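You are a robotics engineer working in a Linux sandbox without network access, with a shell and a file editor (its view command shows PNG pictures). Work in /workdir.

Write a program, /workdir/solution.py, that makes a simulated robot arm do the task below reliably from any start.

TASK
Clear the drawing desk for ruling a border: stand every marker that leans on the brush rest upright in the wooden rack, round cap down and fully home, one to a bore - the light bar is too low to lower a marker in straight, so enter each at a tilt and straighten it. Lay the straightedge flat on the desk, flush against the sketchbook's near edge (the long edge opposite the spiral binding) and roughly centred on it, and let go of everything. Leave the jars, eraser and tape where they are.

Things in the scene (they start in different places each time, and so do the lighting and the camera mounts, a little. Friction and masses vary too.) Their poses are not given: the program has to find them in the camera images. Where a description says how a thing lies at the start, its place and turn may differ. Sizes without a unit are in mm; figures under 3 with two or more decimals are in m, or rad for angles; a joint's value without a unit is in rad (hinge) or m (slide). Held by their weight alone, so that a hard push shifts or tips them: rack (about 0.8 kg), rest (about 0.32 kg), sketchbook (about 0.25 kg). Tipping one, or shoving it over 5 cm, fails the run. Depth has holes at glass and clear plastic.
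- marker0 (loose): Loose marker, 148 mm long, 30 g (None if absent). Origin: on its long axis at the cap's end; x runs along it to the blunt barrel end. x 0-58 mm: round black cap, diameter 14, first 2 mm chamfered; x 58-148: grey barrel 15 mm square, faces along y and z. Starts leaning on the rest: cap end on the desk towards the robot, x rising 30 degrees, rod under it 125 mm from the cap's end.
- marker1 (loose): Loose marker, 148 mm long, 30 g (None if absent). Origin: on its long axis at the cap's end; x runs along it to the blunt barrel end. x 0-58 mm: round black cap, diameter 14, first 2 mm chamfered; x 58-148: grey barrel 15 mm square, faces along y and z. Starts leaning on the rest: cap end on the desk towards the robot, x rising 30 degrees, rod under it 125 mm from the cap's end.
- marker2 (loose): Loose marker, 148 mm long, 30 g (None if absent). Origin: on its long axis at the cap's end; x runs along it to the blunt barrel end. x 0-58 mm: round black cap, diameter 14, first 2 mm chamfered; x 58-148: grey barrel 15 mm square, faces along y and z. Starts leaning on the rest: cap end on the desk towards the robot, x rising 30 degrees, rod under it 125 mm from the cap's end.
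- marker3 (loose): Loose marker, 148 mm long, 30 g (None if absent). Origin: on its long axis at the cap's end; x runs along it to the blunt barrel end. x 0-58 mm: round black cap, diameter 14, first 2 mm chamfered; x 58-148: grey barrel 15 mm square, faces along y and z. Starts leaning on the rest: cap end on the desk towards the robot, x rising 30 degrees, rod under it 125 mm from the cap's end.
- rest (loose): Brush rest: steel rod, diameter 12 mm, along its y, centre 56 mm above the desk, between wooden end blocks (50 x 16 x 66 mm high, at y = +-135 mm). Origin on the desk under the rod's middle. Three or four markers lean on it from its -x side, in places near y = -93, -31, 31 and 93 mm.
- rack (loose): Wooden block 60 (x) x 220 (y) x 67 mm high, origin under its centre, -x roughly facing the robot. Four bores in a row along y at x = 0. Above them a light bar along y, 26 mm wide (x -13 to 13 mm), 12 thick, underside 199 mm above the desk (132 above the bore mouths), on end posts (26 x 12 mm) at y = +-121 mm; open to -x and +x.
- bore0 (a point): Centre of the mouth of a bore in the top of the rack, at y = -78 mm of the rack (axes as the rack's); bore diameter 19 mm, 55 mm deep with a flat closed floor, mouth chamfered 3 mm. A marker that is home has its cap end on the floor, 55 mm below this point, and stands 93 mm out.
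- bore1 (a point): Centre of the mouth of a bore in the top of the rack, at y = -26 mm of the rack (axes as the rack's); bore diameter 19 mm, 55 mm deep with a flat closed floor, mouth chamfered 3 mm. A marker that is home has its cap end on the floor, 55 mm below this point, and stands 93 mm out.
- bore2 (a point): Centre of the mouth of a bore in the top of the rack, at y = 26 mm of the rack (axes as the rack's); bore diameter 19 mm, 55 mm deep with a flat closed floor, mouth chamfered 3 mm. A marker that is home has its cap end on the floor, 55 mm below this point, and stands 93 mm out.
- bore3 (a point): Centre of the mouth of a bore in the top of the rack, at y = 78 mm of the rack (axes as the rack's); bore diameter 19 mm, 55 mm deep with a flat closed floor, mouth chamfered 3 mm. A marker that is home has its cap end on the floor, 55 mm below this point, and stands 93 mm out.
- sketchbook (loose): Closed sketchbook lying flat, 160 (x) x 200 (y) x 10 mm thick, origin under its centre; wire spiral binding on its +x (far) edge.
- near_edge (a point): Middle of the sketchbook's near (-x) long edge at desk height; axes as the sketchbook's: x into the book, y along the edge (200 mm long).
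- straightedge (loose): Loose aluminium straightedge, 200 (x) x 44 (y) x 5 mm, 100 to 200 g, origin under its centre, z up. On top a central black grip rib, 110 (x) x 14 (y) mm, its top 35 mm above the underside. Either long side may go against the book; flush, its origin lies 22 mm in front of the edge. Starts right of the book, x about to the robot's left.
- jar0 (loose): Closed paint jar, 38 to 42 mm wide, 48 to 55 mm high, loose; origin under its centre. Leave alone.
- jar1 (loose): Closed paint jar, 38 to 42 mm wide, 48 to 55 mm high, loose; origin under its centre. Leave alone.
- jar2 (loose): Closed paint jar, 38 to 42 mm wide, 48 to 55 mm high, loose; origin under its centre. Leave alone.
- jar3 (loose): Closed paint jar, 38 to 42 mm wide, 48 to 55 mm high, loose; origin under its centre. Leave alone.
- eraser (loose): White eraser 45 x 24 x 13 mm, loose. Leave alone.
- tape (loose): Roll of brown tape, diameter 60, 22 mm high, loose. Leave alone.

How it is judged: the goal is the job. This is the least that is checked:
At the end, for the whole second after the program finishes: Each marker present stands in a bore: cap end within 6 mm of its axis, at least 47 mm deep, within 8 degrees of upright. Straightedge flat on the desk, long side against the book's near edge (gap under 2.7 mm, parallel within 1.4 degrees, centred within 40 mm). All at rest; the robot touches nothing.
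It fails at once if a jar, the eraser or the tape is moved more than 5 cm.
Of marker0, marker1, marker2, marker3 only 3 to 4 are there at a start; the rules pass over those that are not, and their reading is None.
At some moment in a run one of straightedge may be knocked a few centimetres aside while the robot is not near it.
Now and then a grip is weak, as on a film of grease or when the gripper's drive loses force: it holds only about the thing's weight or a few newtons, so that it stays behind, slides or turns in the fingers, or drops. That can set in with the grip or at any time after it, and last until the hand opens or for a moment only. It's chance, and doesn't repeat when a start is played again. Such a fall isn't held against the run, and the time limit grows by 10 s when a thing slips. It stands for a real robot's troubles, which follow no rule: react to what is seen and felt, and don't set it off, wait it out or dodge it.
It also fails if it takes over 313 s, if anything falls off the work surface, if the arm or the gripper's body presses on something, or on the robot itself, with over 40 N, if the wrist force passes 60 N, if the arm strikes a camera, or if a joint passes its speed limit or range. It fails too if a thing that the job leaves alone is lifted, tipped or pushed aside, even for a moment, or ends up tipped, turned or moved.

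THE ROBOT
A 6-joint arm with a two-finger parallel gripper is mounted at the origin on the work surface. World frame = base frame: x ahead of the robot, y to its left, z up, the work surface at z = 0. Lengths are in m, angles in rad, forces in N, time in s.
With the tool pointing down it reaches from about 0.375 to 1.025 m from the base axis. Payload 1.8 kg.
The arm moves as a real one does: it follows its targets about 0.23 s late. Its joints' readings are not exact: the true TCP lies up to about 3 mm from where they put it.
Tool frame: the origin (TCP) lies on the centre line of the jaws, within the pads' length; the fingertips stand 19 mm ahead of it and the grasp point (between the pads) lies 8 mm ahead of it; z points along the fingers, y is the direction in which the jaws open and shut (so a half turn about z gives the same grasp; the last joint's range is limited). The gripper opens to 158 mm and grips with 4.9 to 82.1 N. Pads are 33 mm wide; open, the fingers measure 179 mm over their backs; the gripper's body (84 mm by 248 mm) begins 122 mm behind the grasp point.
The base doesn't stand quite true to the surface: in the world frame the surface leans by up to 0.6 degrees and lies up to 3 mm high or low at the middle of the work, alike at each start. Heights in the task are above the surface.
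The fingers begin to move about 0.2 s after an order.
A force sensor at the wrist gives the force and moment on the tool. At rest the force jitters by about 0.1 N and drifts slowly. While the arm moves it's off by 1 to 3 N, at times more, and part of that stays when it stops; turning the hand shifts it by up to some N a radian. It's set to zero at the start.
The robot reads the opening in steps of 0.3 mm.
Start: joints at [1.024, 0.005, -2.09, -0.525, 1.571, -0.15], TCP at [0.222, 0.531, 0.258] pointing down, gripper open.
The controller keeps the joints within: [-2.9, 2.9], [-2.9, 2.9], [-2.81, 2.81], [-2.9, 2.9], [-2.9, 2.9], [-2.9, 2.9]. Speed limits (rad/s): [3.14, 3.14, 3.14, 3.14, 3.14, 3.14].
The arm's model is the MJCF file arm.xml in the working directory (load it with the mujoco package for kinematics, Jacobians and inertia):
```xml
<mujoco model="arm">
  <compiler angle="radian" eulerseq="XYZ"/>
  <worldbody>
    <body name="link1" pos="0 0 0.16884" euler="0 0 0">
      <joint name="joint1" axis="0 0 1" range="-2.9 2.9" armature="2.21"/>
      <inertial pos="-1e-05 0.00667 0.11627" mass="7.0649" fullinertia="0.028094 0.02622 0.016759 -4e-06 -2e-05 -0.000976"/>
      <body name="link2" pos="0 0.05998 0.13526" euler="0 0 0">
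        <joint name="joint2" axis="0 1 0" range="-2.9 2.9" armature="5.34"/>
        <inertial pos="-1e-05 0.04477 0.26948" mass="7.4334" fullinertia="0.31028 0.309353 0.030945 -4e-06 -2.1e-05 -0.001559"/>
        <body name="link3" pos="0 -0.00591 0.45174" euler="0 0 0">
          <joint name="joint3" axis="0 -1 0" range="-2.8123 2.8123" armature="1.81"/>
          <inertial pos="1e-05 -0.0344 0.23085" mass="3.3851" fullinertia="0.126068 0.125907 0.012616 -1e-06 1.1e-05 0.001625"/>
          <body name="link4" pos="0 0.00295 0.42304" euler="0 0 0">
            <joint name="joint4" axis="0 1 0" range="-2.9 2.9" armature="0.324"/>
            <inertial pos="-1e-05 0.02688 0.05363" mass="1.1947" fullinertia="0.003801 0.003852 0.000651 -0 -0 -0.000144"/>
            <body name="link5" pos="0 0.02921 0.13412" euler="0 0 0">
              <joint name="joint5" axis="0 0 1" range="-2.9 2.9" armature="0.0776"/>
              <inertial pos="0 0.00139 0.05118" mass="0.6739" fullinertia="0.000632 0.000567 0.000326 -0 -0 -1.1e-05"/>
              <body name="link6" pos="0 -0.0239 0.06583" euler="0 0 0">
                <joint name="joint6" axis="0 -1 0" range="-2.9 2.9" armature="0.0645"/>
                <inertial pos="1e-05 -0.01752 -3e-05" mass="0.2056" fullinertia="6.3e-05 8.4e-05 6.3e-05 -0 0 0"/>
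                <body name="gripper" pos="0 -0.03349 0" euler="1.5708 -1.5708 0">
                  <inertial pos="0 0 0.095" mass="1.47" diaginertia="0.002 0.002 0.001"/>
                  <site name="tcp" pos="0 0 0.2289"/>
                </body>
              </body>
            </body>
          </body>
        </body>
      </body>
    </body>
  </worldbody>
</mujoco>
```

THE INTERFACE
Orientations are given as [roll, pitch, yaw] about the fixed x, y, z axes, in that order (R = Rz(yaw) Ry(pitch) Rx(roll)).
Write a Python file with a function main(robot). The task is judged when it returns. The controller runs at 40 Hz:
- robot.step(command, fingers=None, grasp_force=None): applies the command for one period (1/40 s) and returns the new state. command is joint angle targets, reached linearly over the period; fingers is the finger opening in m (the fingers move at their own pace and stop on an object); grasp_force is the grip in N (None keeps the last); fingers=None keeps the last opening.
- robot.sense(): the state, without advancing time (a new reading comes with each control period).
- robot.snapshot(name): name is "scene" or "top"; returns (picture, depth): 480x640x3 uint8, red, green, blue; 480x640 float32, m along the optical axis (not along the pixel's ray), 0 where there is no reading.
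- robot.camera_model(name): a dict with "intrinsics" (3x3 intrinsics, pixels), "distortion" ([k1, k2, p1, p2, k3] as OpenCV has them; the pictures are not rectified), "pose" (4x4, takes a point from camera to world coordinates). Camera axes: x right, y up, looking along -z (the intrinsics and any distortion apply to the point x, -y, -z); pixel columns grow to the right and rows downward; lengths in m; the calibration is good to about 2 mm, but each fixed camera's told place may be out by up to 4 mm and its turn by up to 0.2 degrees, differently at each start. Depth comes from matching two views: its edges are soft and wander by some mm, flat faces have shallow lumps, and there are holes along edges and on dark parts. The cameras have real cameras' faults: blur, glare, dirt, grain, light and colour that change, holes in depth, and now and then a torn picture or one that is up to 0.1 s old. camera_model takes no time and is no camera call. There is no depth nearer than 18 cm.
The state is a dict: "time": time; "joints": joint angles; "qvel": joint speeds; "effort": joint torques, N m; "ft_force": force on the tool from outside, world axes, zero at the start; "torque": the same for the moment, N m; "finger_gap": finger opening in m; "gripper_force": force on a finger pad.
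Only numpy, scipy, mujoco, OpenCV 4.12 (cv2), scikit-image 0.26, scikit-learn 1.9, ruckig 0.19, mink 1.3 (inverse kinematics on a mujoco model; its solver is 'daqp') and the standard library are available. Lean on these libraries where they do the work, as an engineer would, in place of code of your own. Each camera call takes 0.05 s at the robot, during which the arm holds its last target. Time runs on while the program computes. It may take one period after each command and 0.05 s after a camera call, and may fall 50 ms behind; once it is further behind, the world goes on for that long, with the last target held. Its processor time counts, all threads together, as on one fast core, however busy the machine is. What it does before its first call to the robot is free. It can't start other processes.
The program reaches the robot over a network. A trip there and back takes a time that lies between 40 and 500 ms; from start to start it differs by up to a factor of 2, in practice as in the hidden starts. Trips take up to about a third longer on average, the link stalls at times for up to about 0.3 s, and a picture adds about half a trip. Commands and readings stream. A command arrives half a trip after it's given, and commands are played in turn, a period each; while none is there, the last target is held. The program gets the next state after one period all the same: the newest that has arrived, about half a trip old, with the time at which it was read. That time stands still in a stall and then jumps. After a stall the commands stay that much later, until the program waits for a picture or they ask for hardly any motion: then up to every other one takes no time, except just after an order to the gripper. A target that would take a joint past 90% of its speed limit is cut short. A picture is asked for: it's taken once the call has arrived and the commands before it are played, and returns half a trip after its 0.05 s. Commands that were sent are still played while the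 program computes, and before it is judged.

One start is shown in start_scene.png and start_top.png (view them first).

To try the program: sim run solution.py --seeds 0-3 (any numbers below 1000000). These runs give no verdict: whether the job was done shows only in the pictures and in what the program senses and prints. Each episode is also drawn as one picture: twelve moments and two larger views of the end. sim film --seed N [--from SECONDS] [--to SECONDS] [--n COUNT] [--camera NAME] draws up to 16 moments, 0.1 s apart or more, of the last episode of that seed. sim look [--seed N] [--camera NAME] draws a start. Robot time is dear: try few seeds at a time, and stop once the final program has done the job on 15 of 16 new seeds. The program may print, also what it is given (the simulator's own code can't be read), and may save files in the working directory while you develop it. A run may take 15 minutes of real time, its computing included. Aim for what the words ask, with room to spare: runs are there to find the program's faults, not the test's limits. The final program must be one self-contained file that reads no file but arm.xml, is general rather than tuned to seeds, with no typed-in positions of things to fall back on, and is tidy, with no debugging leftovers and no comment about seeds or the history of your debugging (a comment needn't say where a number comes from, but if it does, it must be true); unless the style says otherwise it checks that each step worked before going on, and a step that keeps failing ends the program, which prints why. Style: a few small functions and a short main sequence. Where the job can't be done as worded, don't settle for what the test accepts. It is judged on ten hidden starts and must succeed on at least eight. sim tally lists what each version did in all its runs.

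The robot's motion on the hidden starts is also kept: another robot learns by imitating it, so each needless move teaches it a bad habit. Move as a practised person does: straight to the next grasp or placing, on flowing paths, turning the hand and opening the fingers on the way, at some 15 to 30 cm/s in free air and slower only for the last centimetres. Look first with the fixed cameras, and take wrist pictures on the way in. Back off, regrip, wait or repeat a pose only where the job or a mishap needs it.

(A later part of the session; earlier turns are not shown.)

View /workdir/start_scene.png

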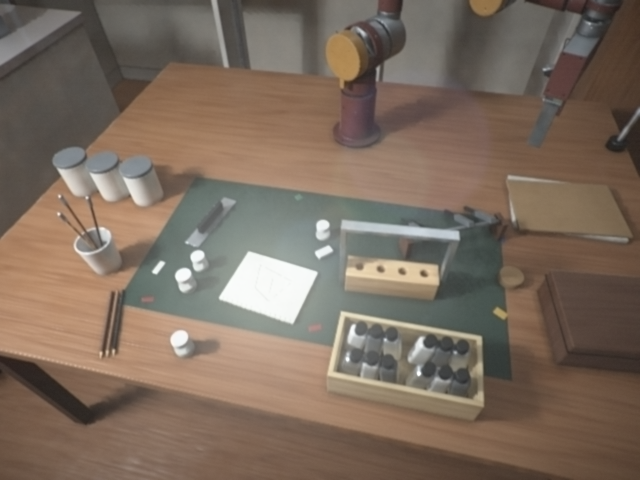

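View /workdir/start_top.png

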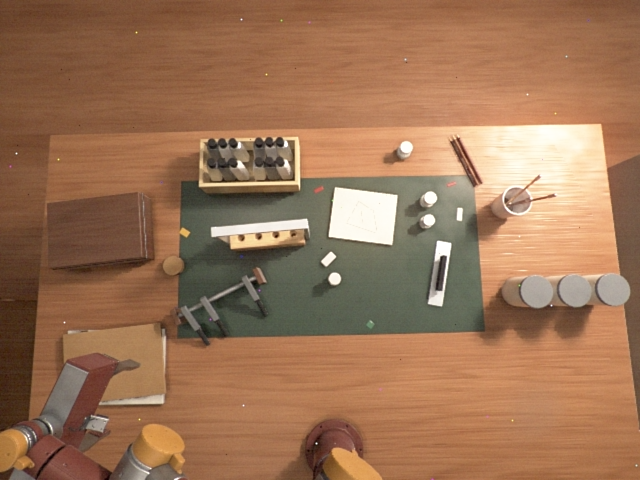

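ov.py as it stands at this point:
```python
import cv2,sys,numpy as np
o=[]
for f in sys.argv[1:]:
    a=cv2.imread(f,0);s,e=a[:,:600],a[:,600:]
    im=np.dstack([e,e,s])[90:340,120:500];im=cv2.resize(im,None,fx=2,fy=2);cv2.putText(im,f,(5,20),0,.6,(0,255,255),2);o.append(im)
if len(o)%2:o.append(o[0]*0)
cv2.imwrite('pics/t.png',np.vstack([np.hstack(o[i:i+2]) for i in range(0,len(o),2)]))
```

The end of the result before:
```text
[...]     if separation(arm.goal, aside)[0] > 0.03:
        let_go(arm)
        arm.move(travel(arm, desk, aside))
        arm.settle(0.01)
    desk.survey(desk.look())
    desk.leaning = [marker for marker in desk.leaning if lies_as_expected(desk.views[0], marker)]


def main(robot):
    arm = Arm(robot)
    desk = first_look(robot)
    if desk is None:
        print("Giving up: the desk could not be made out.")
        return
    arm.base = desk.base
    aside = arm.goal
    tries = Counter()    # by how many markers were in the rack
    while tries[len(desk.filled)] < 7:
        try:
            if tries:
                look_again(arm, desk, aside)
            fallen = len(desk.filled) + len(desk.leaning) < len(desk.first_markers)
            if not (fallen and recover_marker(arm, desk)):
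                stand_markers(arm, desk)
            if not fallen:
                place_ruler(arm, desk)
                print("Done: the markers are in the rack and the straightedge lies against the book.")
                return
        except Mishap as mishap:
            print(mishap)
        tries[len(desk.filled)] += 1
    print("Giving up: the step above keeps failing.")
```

```bash
cd /workdir; sim run solution.py --seeds 200-203 2>&1 | tail -40; sim tally | tail -2
```

```text
seed 200: ran (42.72 s, 0.47 s of it while the program computed)
  peaks (forces smoothed over 0.04 s; joint_speed as a share of its limit): {'wrist_N': 3.96, 'joint_speed': 0.52}
  printed:
    Done: the markers are in the rack and the straightedge lies against the book.
seed 201: ran (43.77 s, 0.46 s of it while the program computed)
  peaks (forces smoothed over 0.04 s; joint_speed as a share of its limit): {'wrist_N': 3.38, 'joint_speed': 0.51}
  printed:
    Done: the markers are in the rack and the straightedge lies against the book.
seed 202: ran (42.33 s, 0.45 s of it while the program computed)
  peaks (forces smoothed over 0.04 s; joint_speed as a share of its limit): {'wrist_N': 9.65, 'joint_speed': 0.51}
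  printed:
    Done: the markers are in the rack and the straightedge lies against the book.
seed 203: ran (52.33 s, 0.47 s of it while the program computed)
  peaks (forces smoothed over 0.04 s; joint_speed as a share of its limit): {'wrist_N': 3.29, 'joint_speed': 0.52}
  printed:
    Done: the markers are in the rack and the straightedge lies against the book.
seed 200 drawn, picture: /workdir/pics/film_61_200.png
seed 201 drawn, picture: /workdir/pics/film_61_201.png
seed 202 drawn, picture: /workdir/pics/film_61_202.png
seed 203 drawn, picture: /workdir/pics/film_61_203.png
4 run
version 11, dev.py: 3 runs, on seeds 3,12,100; peak wrist force 4 N, highest fall 2 mm, largest shift of a thing to be left alone 0 mm
version 12, solution.py as it stands: 4 runs, on seeds 200-203; peak wrist force 10 N, highest fall 2 mm, largest shift of a thing to be left alone 0 mm
```

```bash
cd /workdir; cat > ends.py <<'E'
import cv2,sys,glob,numpy as np
o=[]
for s in sys.argv[1:]:
    f=sorted(glob.glob('pics/film_*_%s.png'%s),key=lambda f:int(f.split('_')[1]))[-1];a=cv2.imread(f)[675:]
    t=cv2.resize(a[130:330,140:470],None,fx=2.4,fy=2.4,interpolation=cv2.INTER_CUBIC);c=cv2.resize(a[140:340,700:1060],None,fx=2.4,fy=2.4,interpolation=cv2.INTER_CUBIC)
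    im=np.hstack([t,c]);cv2.putText(im,s,(5,25),0,.8,(0,255,255),2);o.append(im)
cv2.imwrite('pics/t.png',np.vstack(o))
E
python ends.py 200 201 202 203
```

View /workdir/pics/t.png

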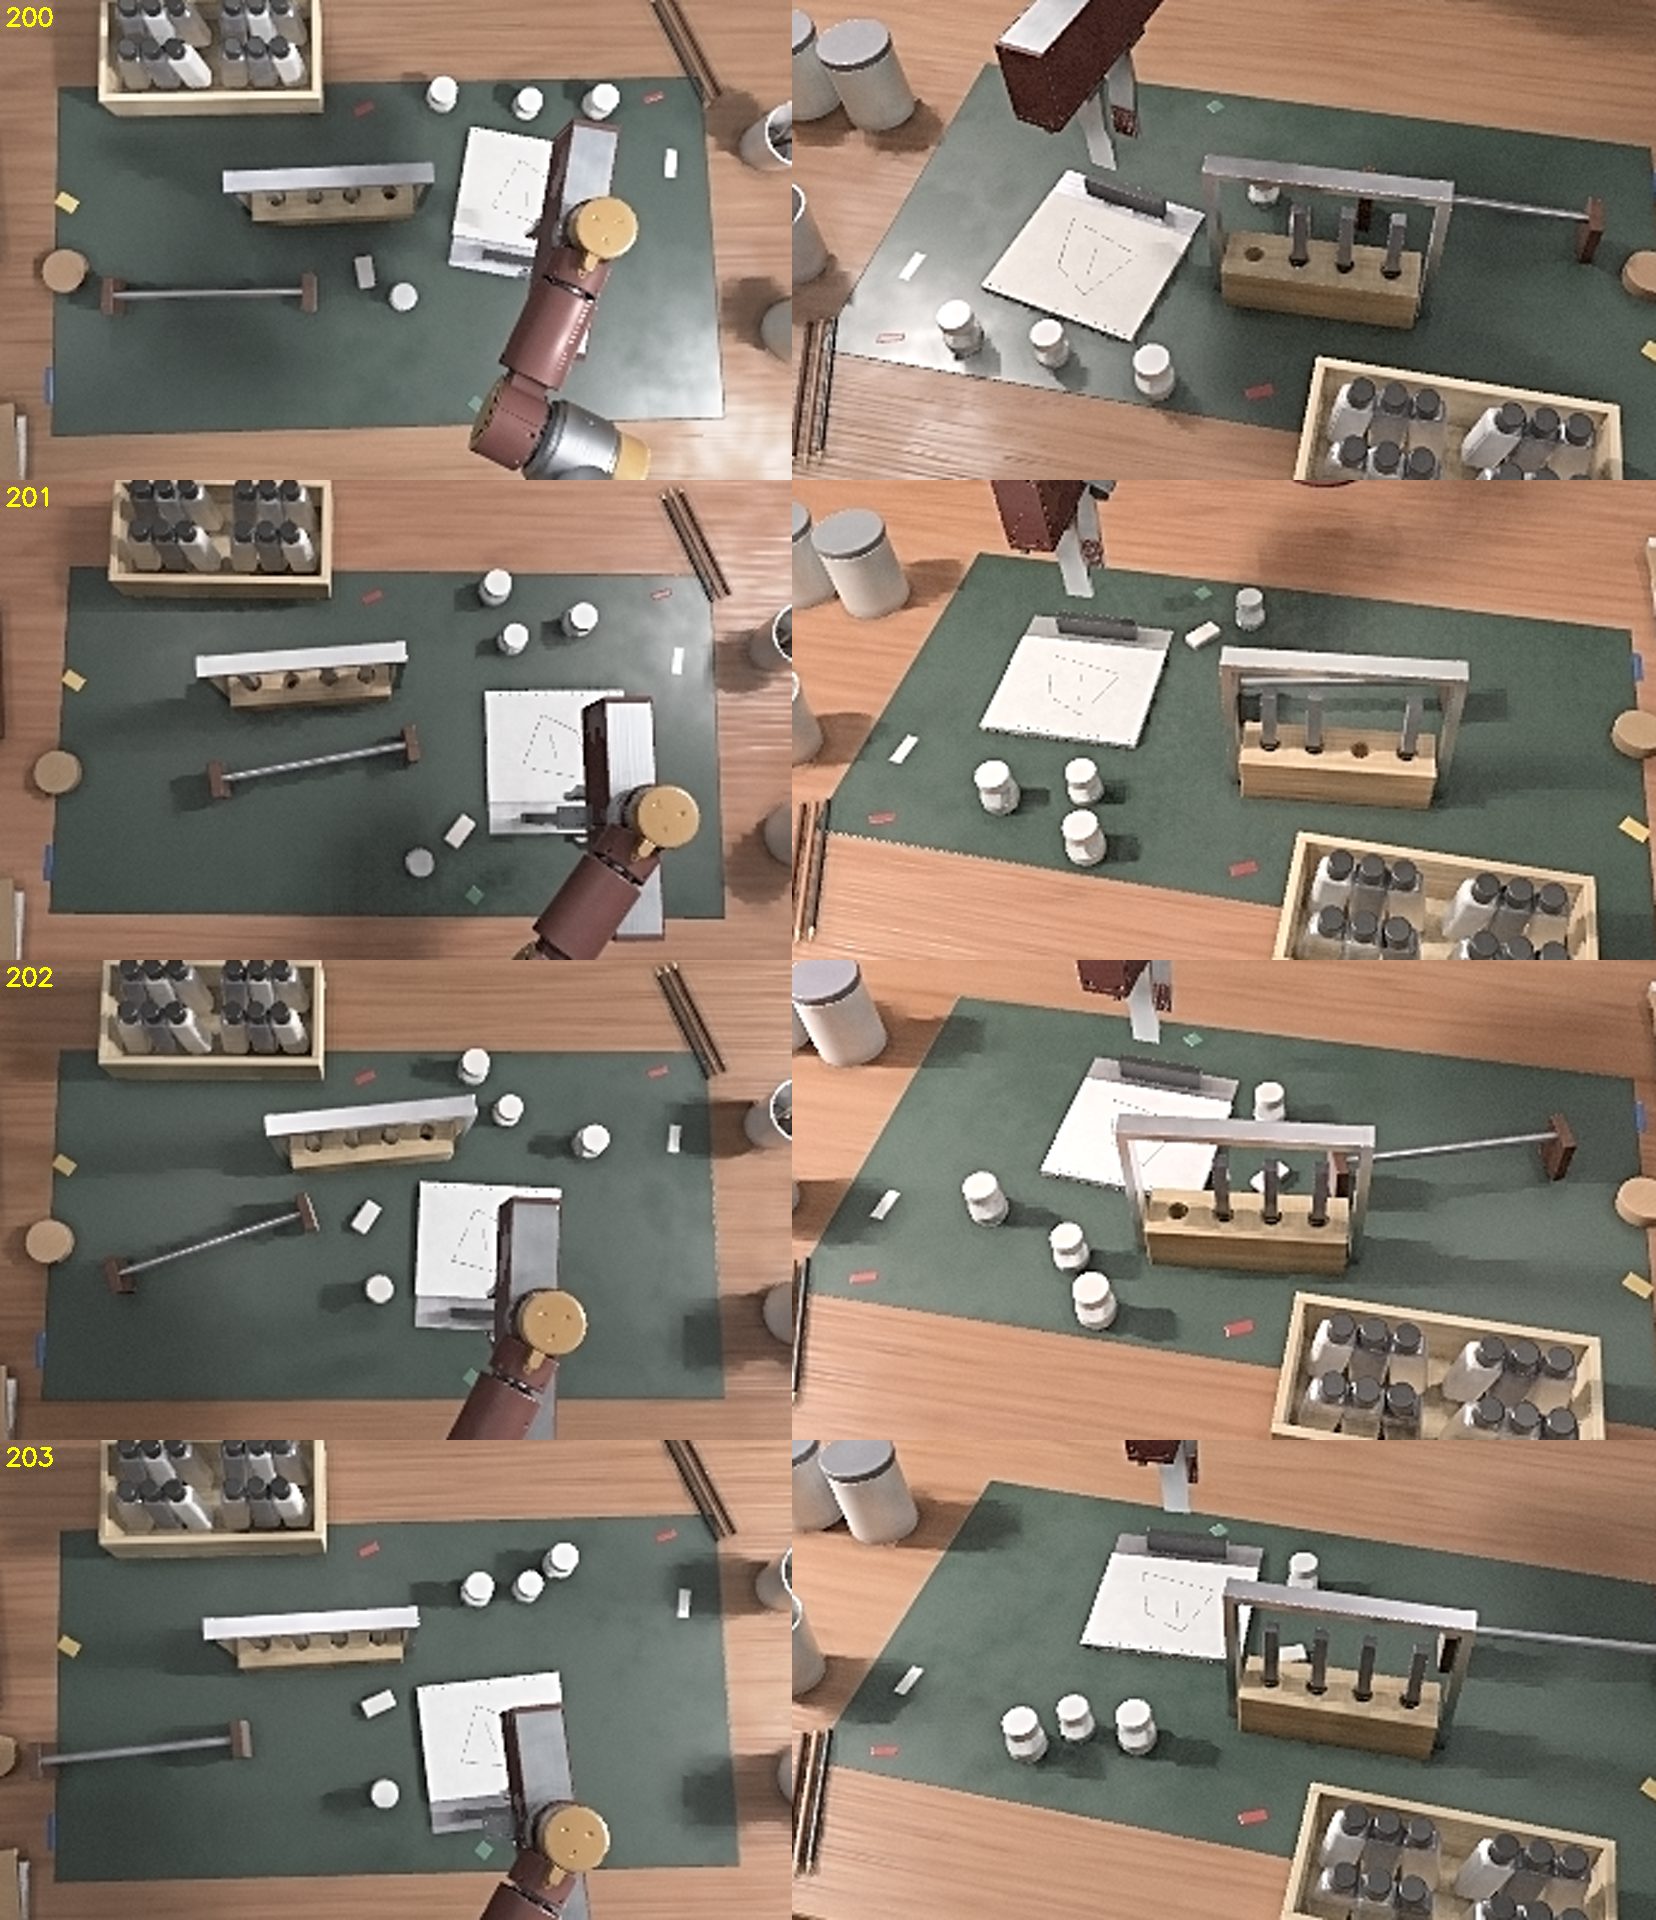

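```bash
cd /workdir; sim run solution.py --seeds 204-209 2>&1 | grep -v drawn; sim tally | tail -1; python ends.py 204 205 206 207 208 209
```

View /workdir/pics/t.png

```text
seed 204: ran (44.76 s, 0.38 s of it while the program computed)
  peaks (forces smoothed over 0.04 s; joint_speed as a share of its limit): {'wrist_N': 3.32, 'joint_speed': 0.51}
  printed:
    Done: the markers are in the rack and the straightedge lies against the book.
seed 205: ran (42.27 s, 0.43 s of it while the program computed)
  peaks (forces smoothed over 0.04 s; joint_speed as a share of its limit): {'wrist_N': 4.22, 'joint_speed': 0.52}
  printed:
    Done: the markers are in the rack and the straightedge lies against the book.
seed 206: ran (48.11 s, 0.49 s of it while the program computed)
  peaks (forces smoothed over 0.04 s; joint_speed as a share of its limit): {'wrist_N': 4.29, 'joint_speed': 0.51}
  printed:
    straightedge: what the hand carried slipped out of the fingers
    Done: the markers are in the rack and the straightedge lies against the book.
seed 207: ran (60.97 s, 0.68 s of it while the program computed)
  peaks (forces smoothed over 0.04 s; joint_speed as a share of its limit): {'wrist_N': 4.09, 'joint_speed': 0.52}
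  printed:
    what the hand carried slipped out of the fingers
    Done: the markers are in the rack and the straightedge lies against the book.
seed 208: ran (53.35 s, 0.47 s of it while the program computed)
  peaks (forces smoothed over 0.04 s; joint_speed as a share of its limit): {'wrist_N': 3.27, 'joint_speed': 0.52}
  printed:
    Done: the markers are in the rack and the straightedge lies against the book.
seed 209: ran (52.98 s, 0.51 s of it while the program computed)
  peaks (forces smoothed over 0.04 s; joint_speed as a share of its limit): {'wrist_N': 3.62, 'joint_speed': 0.52}
  printed:
    Done: the markers are in the rack and the straightedge lies against the book.
6 run
version 12, solution.py as it stands: 10 runs, on seeds 200-209; peak wrist force 10 N, highest fall 4 mm, largest shift of a thing to be left alone 0 mm
```

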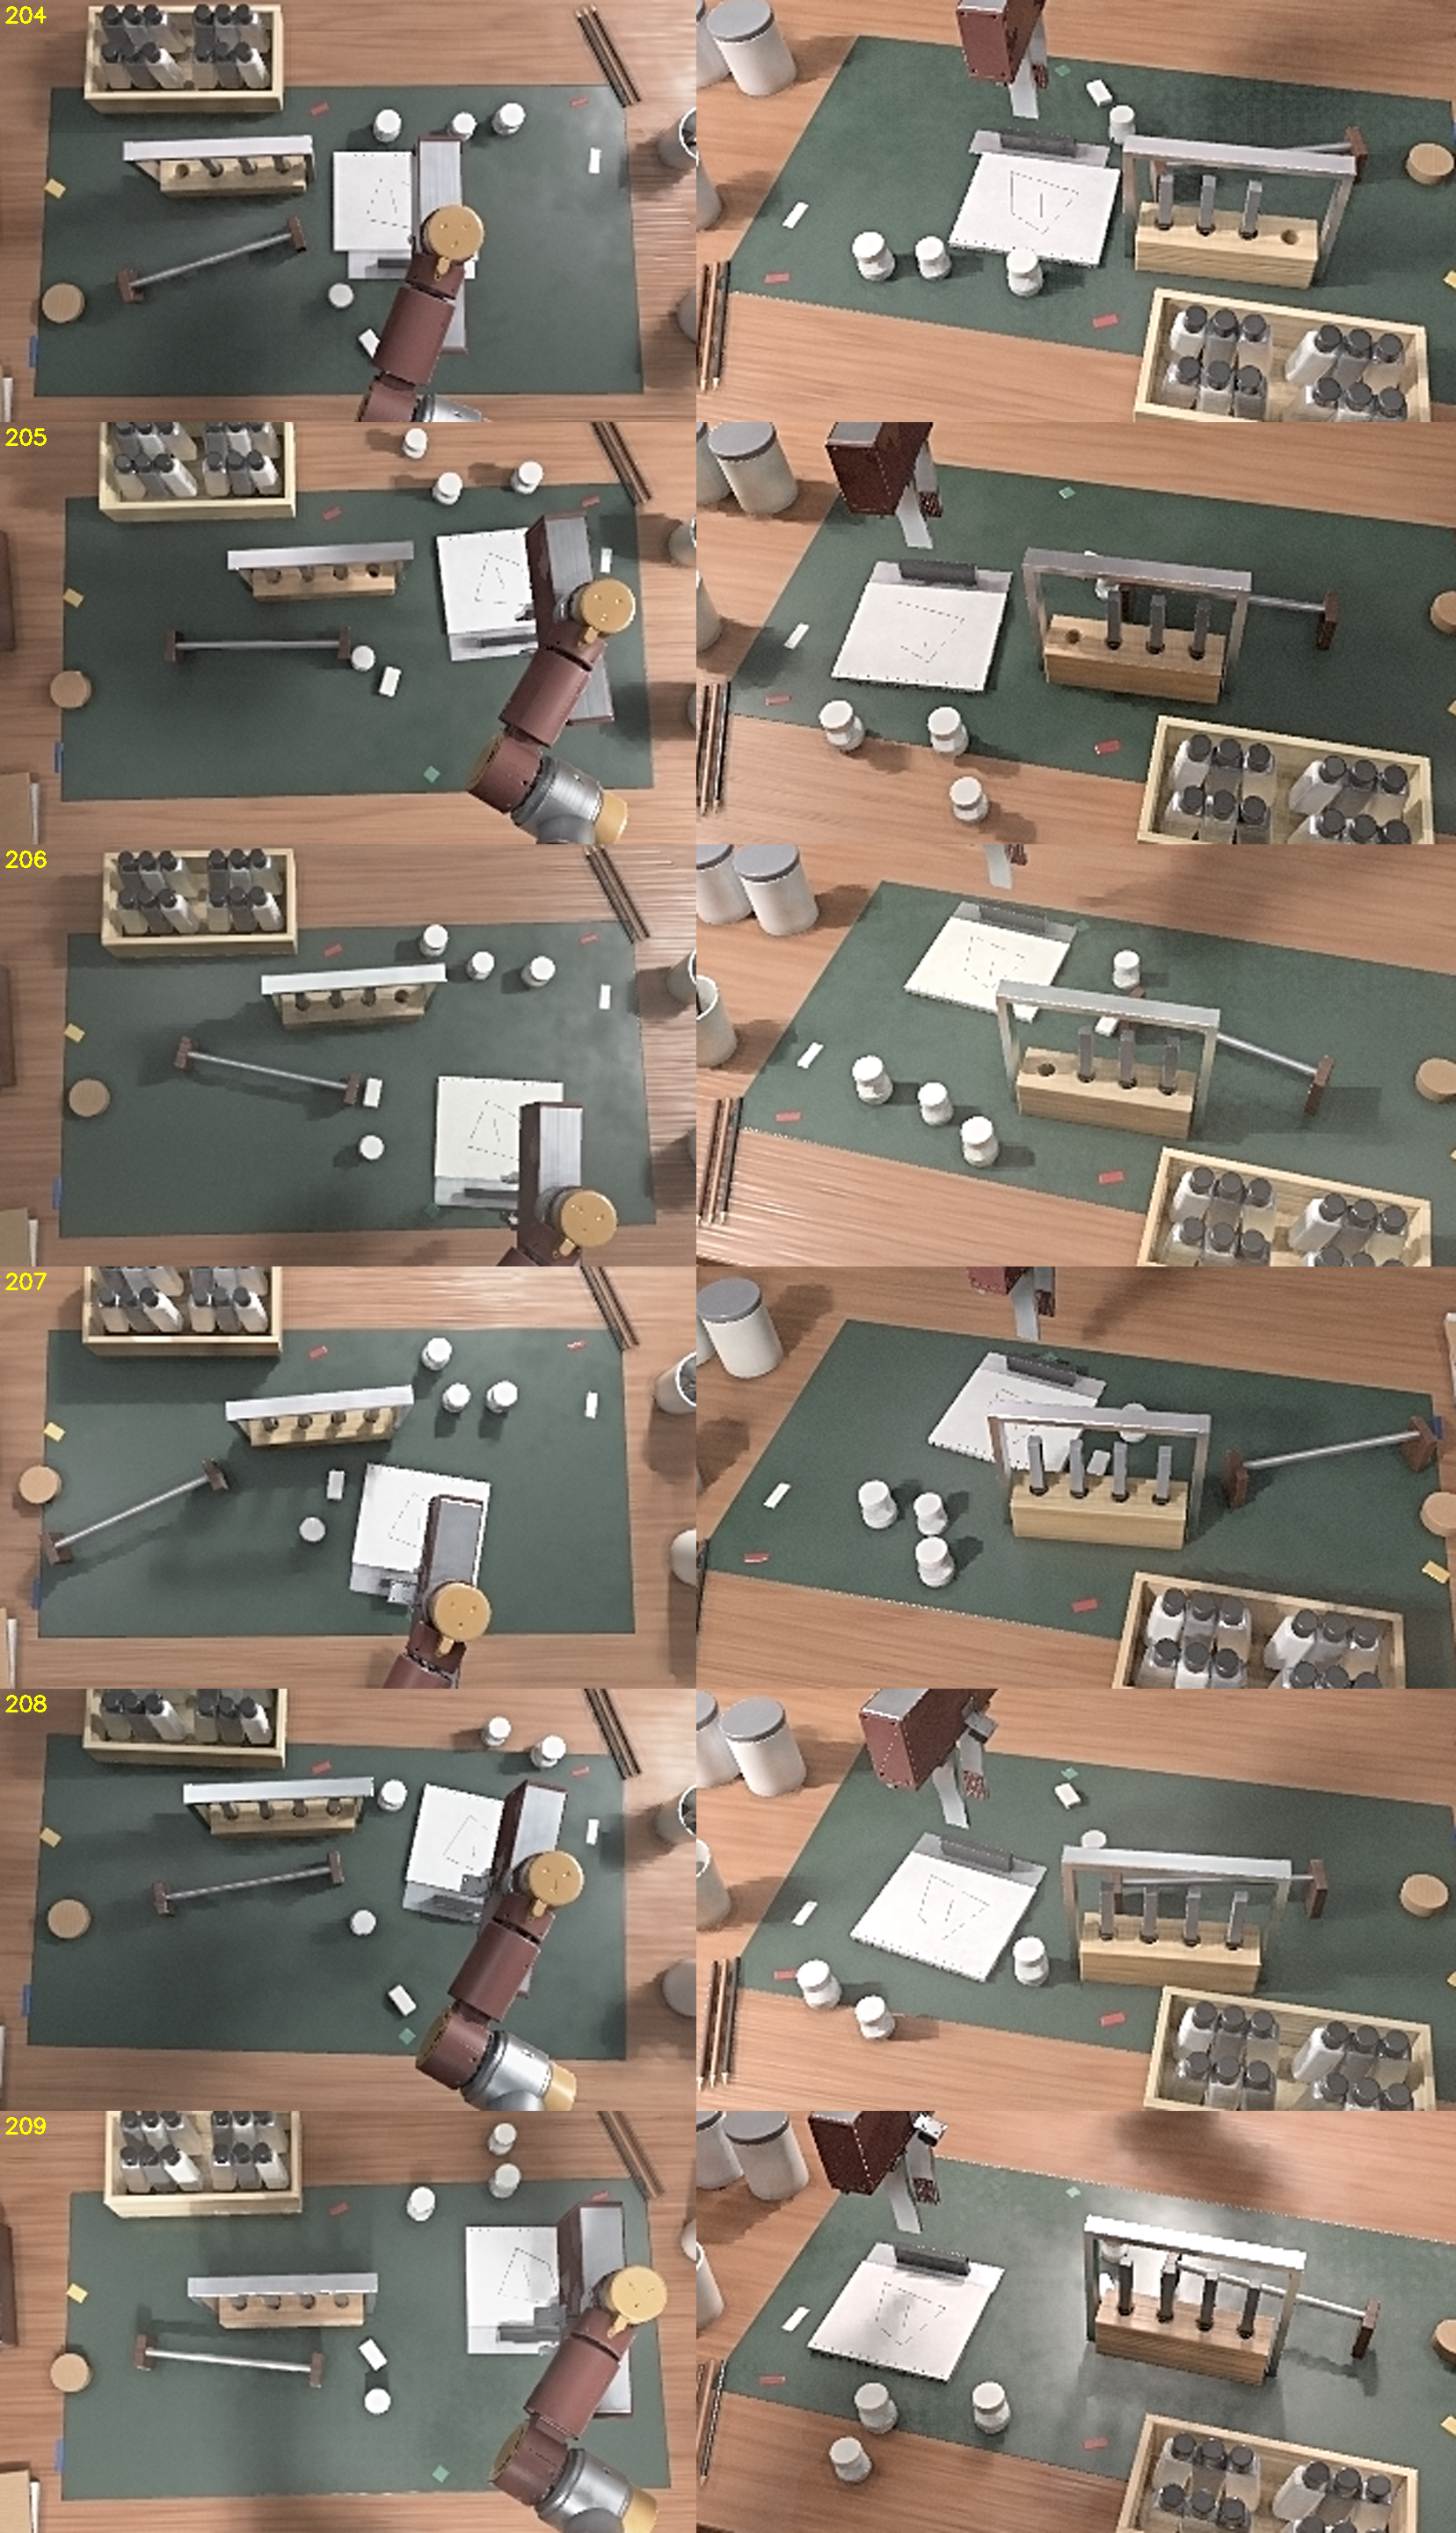

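```bash
cd /workdir; sim run solution.py --seeds 210-215 2>&1 | grep -v drawn; sim tally | tail -1; python ends.py 210 211 212 213 214 215
```

View /workdir/pics/t.png

```text
seed 210: ran (65.98 s, 0.74 s of it while the program computed)
  peaks (forces smoothed over 0.04 s; joint_speed as a share of its limit): {'wrist_N': 4.05, 'joint_speed': 0.51}
  printed:
    what the hand carried slipped out of the fingers
    a marker caught at 22 mm on its way into a bore
    Done: the markers are in the rack and the straightedge lies against the book.
seed 211: ran (43.53 s, 0.46 s of it while the program computed)
  peaks (forces smoothed over 0.04 s; joint_speed as a share of its limit): {'wrist_N': 3.4, 'joint_speed': 0.52}
  printed:
    Done: the markers are in the rack and the straightedge lies against the book.
seed 212: ran (53.29 s, 0.47 s of it while the program computed)
  peaks (forces smoothed over 0.04 s; joint_speed as a share of its limit): {'wrist_N': 3.58, 'joint_speed': 0.51}
  printed:
    Done: the markers are in the rack and the straightedge lies against the book.
seed 213: ran (52.97 s, 0.45 s of it while the program computed)
  peaks (forces smoothed over 0.04 s; joint_speed as a share of its limit): {'wrist_N': 3.46, 'joint_speed': 0.51}
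  printed:
    Done: the markers are in the rack and the straightedge lies against the book.
seed 214: ran (43.28 s, 0.42 s of it while the program computed)
  peaks (forces smoothed over 0.04 s; joint_speed as a share of its limit): {'wrist_N': 4.02, 'joint_speed': 0.52}
  printed:
    Done: the markers are in the rack and the straightedge lies against the book.
seed 215: ran (65.09 s, 0.94 s of it while the program computed)
  peaks (forces smoothed over 0.04 s; joint_speed as a share of its limit): {'wrist_N': 3.94, 'joint_speed': 0.51}
  printed:
    what the hand carried slipped out of the fingers
    what the hand carried slipped out of the fingers
    Done: the markers are in the rack and the straightedge lies against the book.
6 run
version 12, solution.py as it stands: 16 runs, on seeds 200-215; peak wrist force 10 N, highest fall 4 mm, largest shift of a thing to be left alone 0 mm
```

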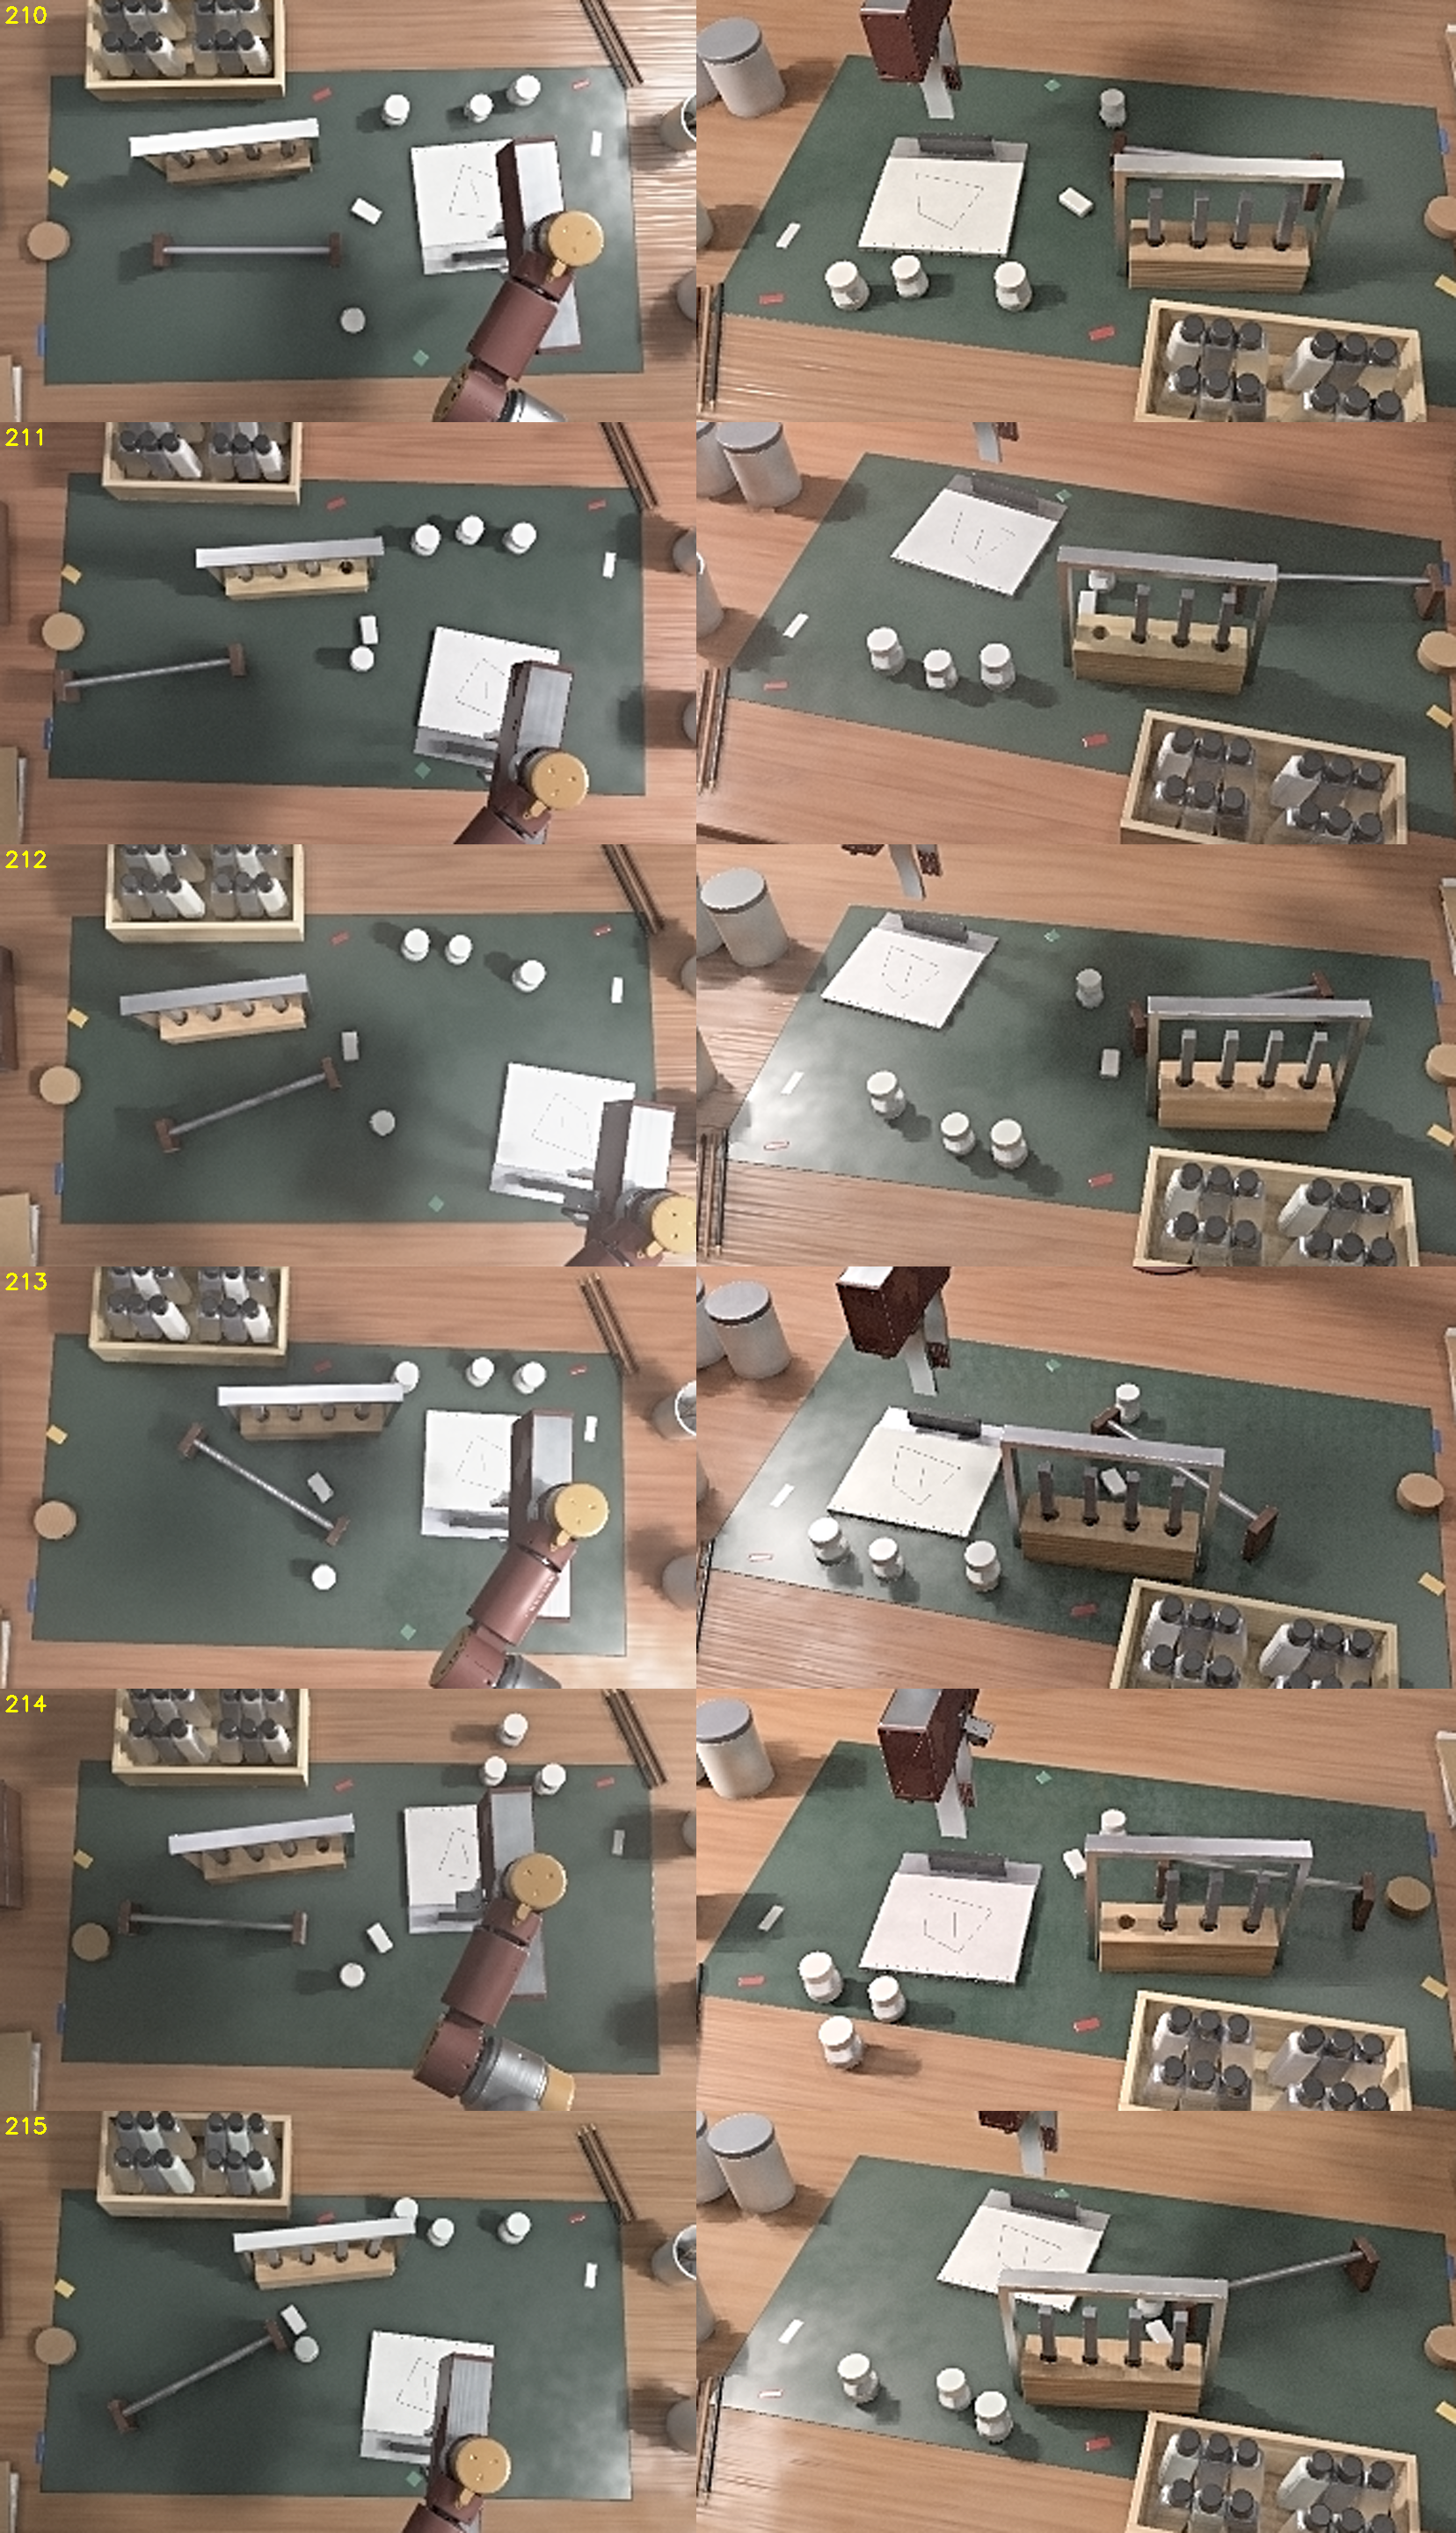

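```bash
cd /workdir; F=""; for s in $(seq 200 215); do case $s in 203|208|209|212|213) t=41;; 207) t=48;; 210|215) t=53;; *) t=31;; esac; F="$F $(sim film --seed $s --camera top --from 0 --to $t --n 2 | awk '{print $2}')"; done; python - $F <<'E'
import cv2,sys,numpy as np
o=[]
for f in sys.argv[1:]:
    a=cv2.imread(f,0);s,e=a[:,:600],a[:,600:]
    im=np.dstack([e,e,s])[130:340,150:500].copy();cv2.putText(im,f[-7:-4],(5,20),0,.6,(0,255,255),2);o.append(cv2.resize(im,None,fx=1.3,fy=1.3))
cv2.imwrite('pics/t.png',np.vstack([np.hstack(o[i:i+4]) for i in range(0,16,4)]))
E
sim tally | tail -1; grep -n "open(\|arm.xml\|^import\|^from" solution.py
```

View /workdir/pics/t.png

```text
version 12, solution.py as it stands: 16 runs, on seeds 200-215; peak wrist force 10 N, highest fall 4 mm, largest shift of a thing to be left alone 0 mm
6:from bisect import bisect
7:from collections import Counter
8:from dataclasses import dataclass
9:from itertools import product
11:import cv2
12:import mink
13:import mujoco
14:import numpy as np
15:from scipy import ndimage
16:from scipy.optimize import least_squares, linear_sum_assignment
17:from scipy.signal import find_peaks
18:from scipy.spatial.transform import Rotation, Slerp
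19:from scipy.stats import theilslopes
469:        self.model = mujoco.MjModel.from_xml_path("arm.xml")
```

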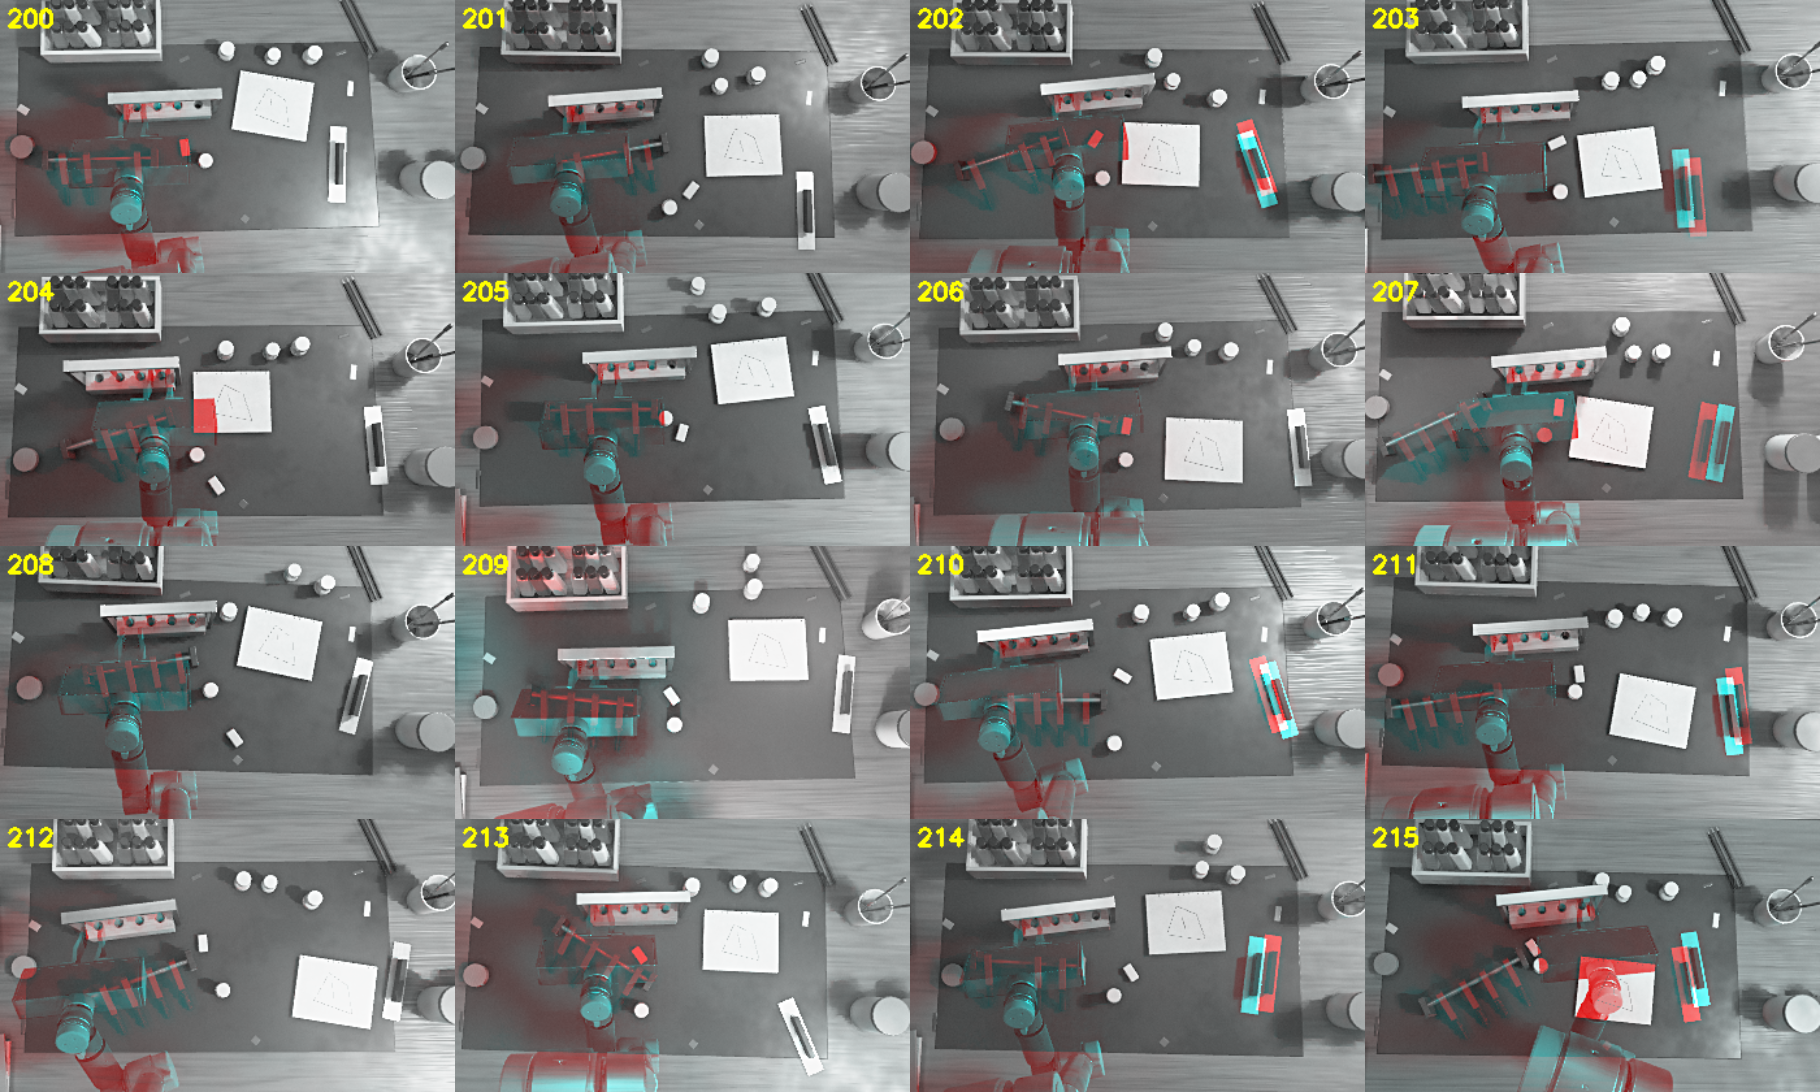

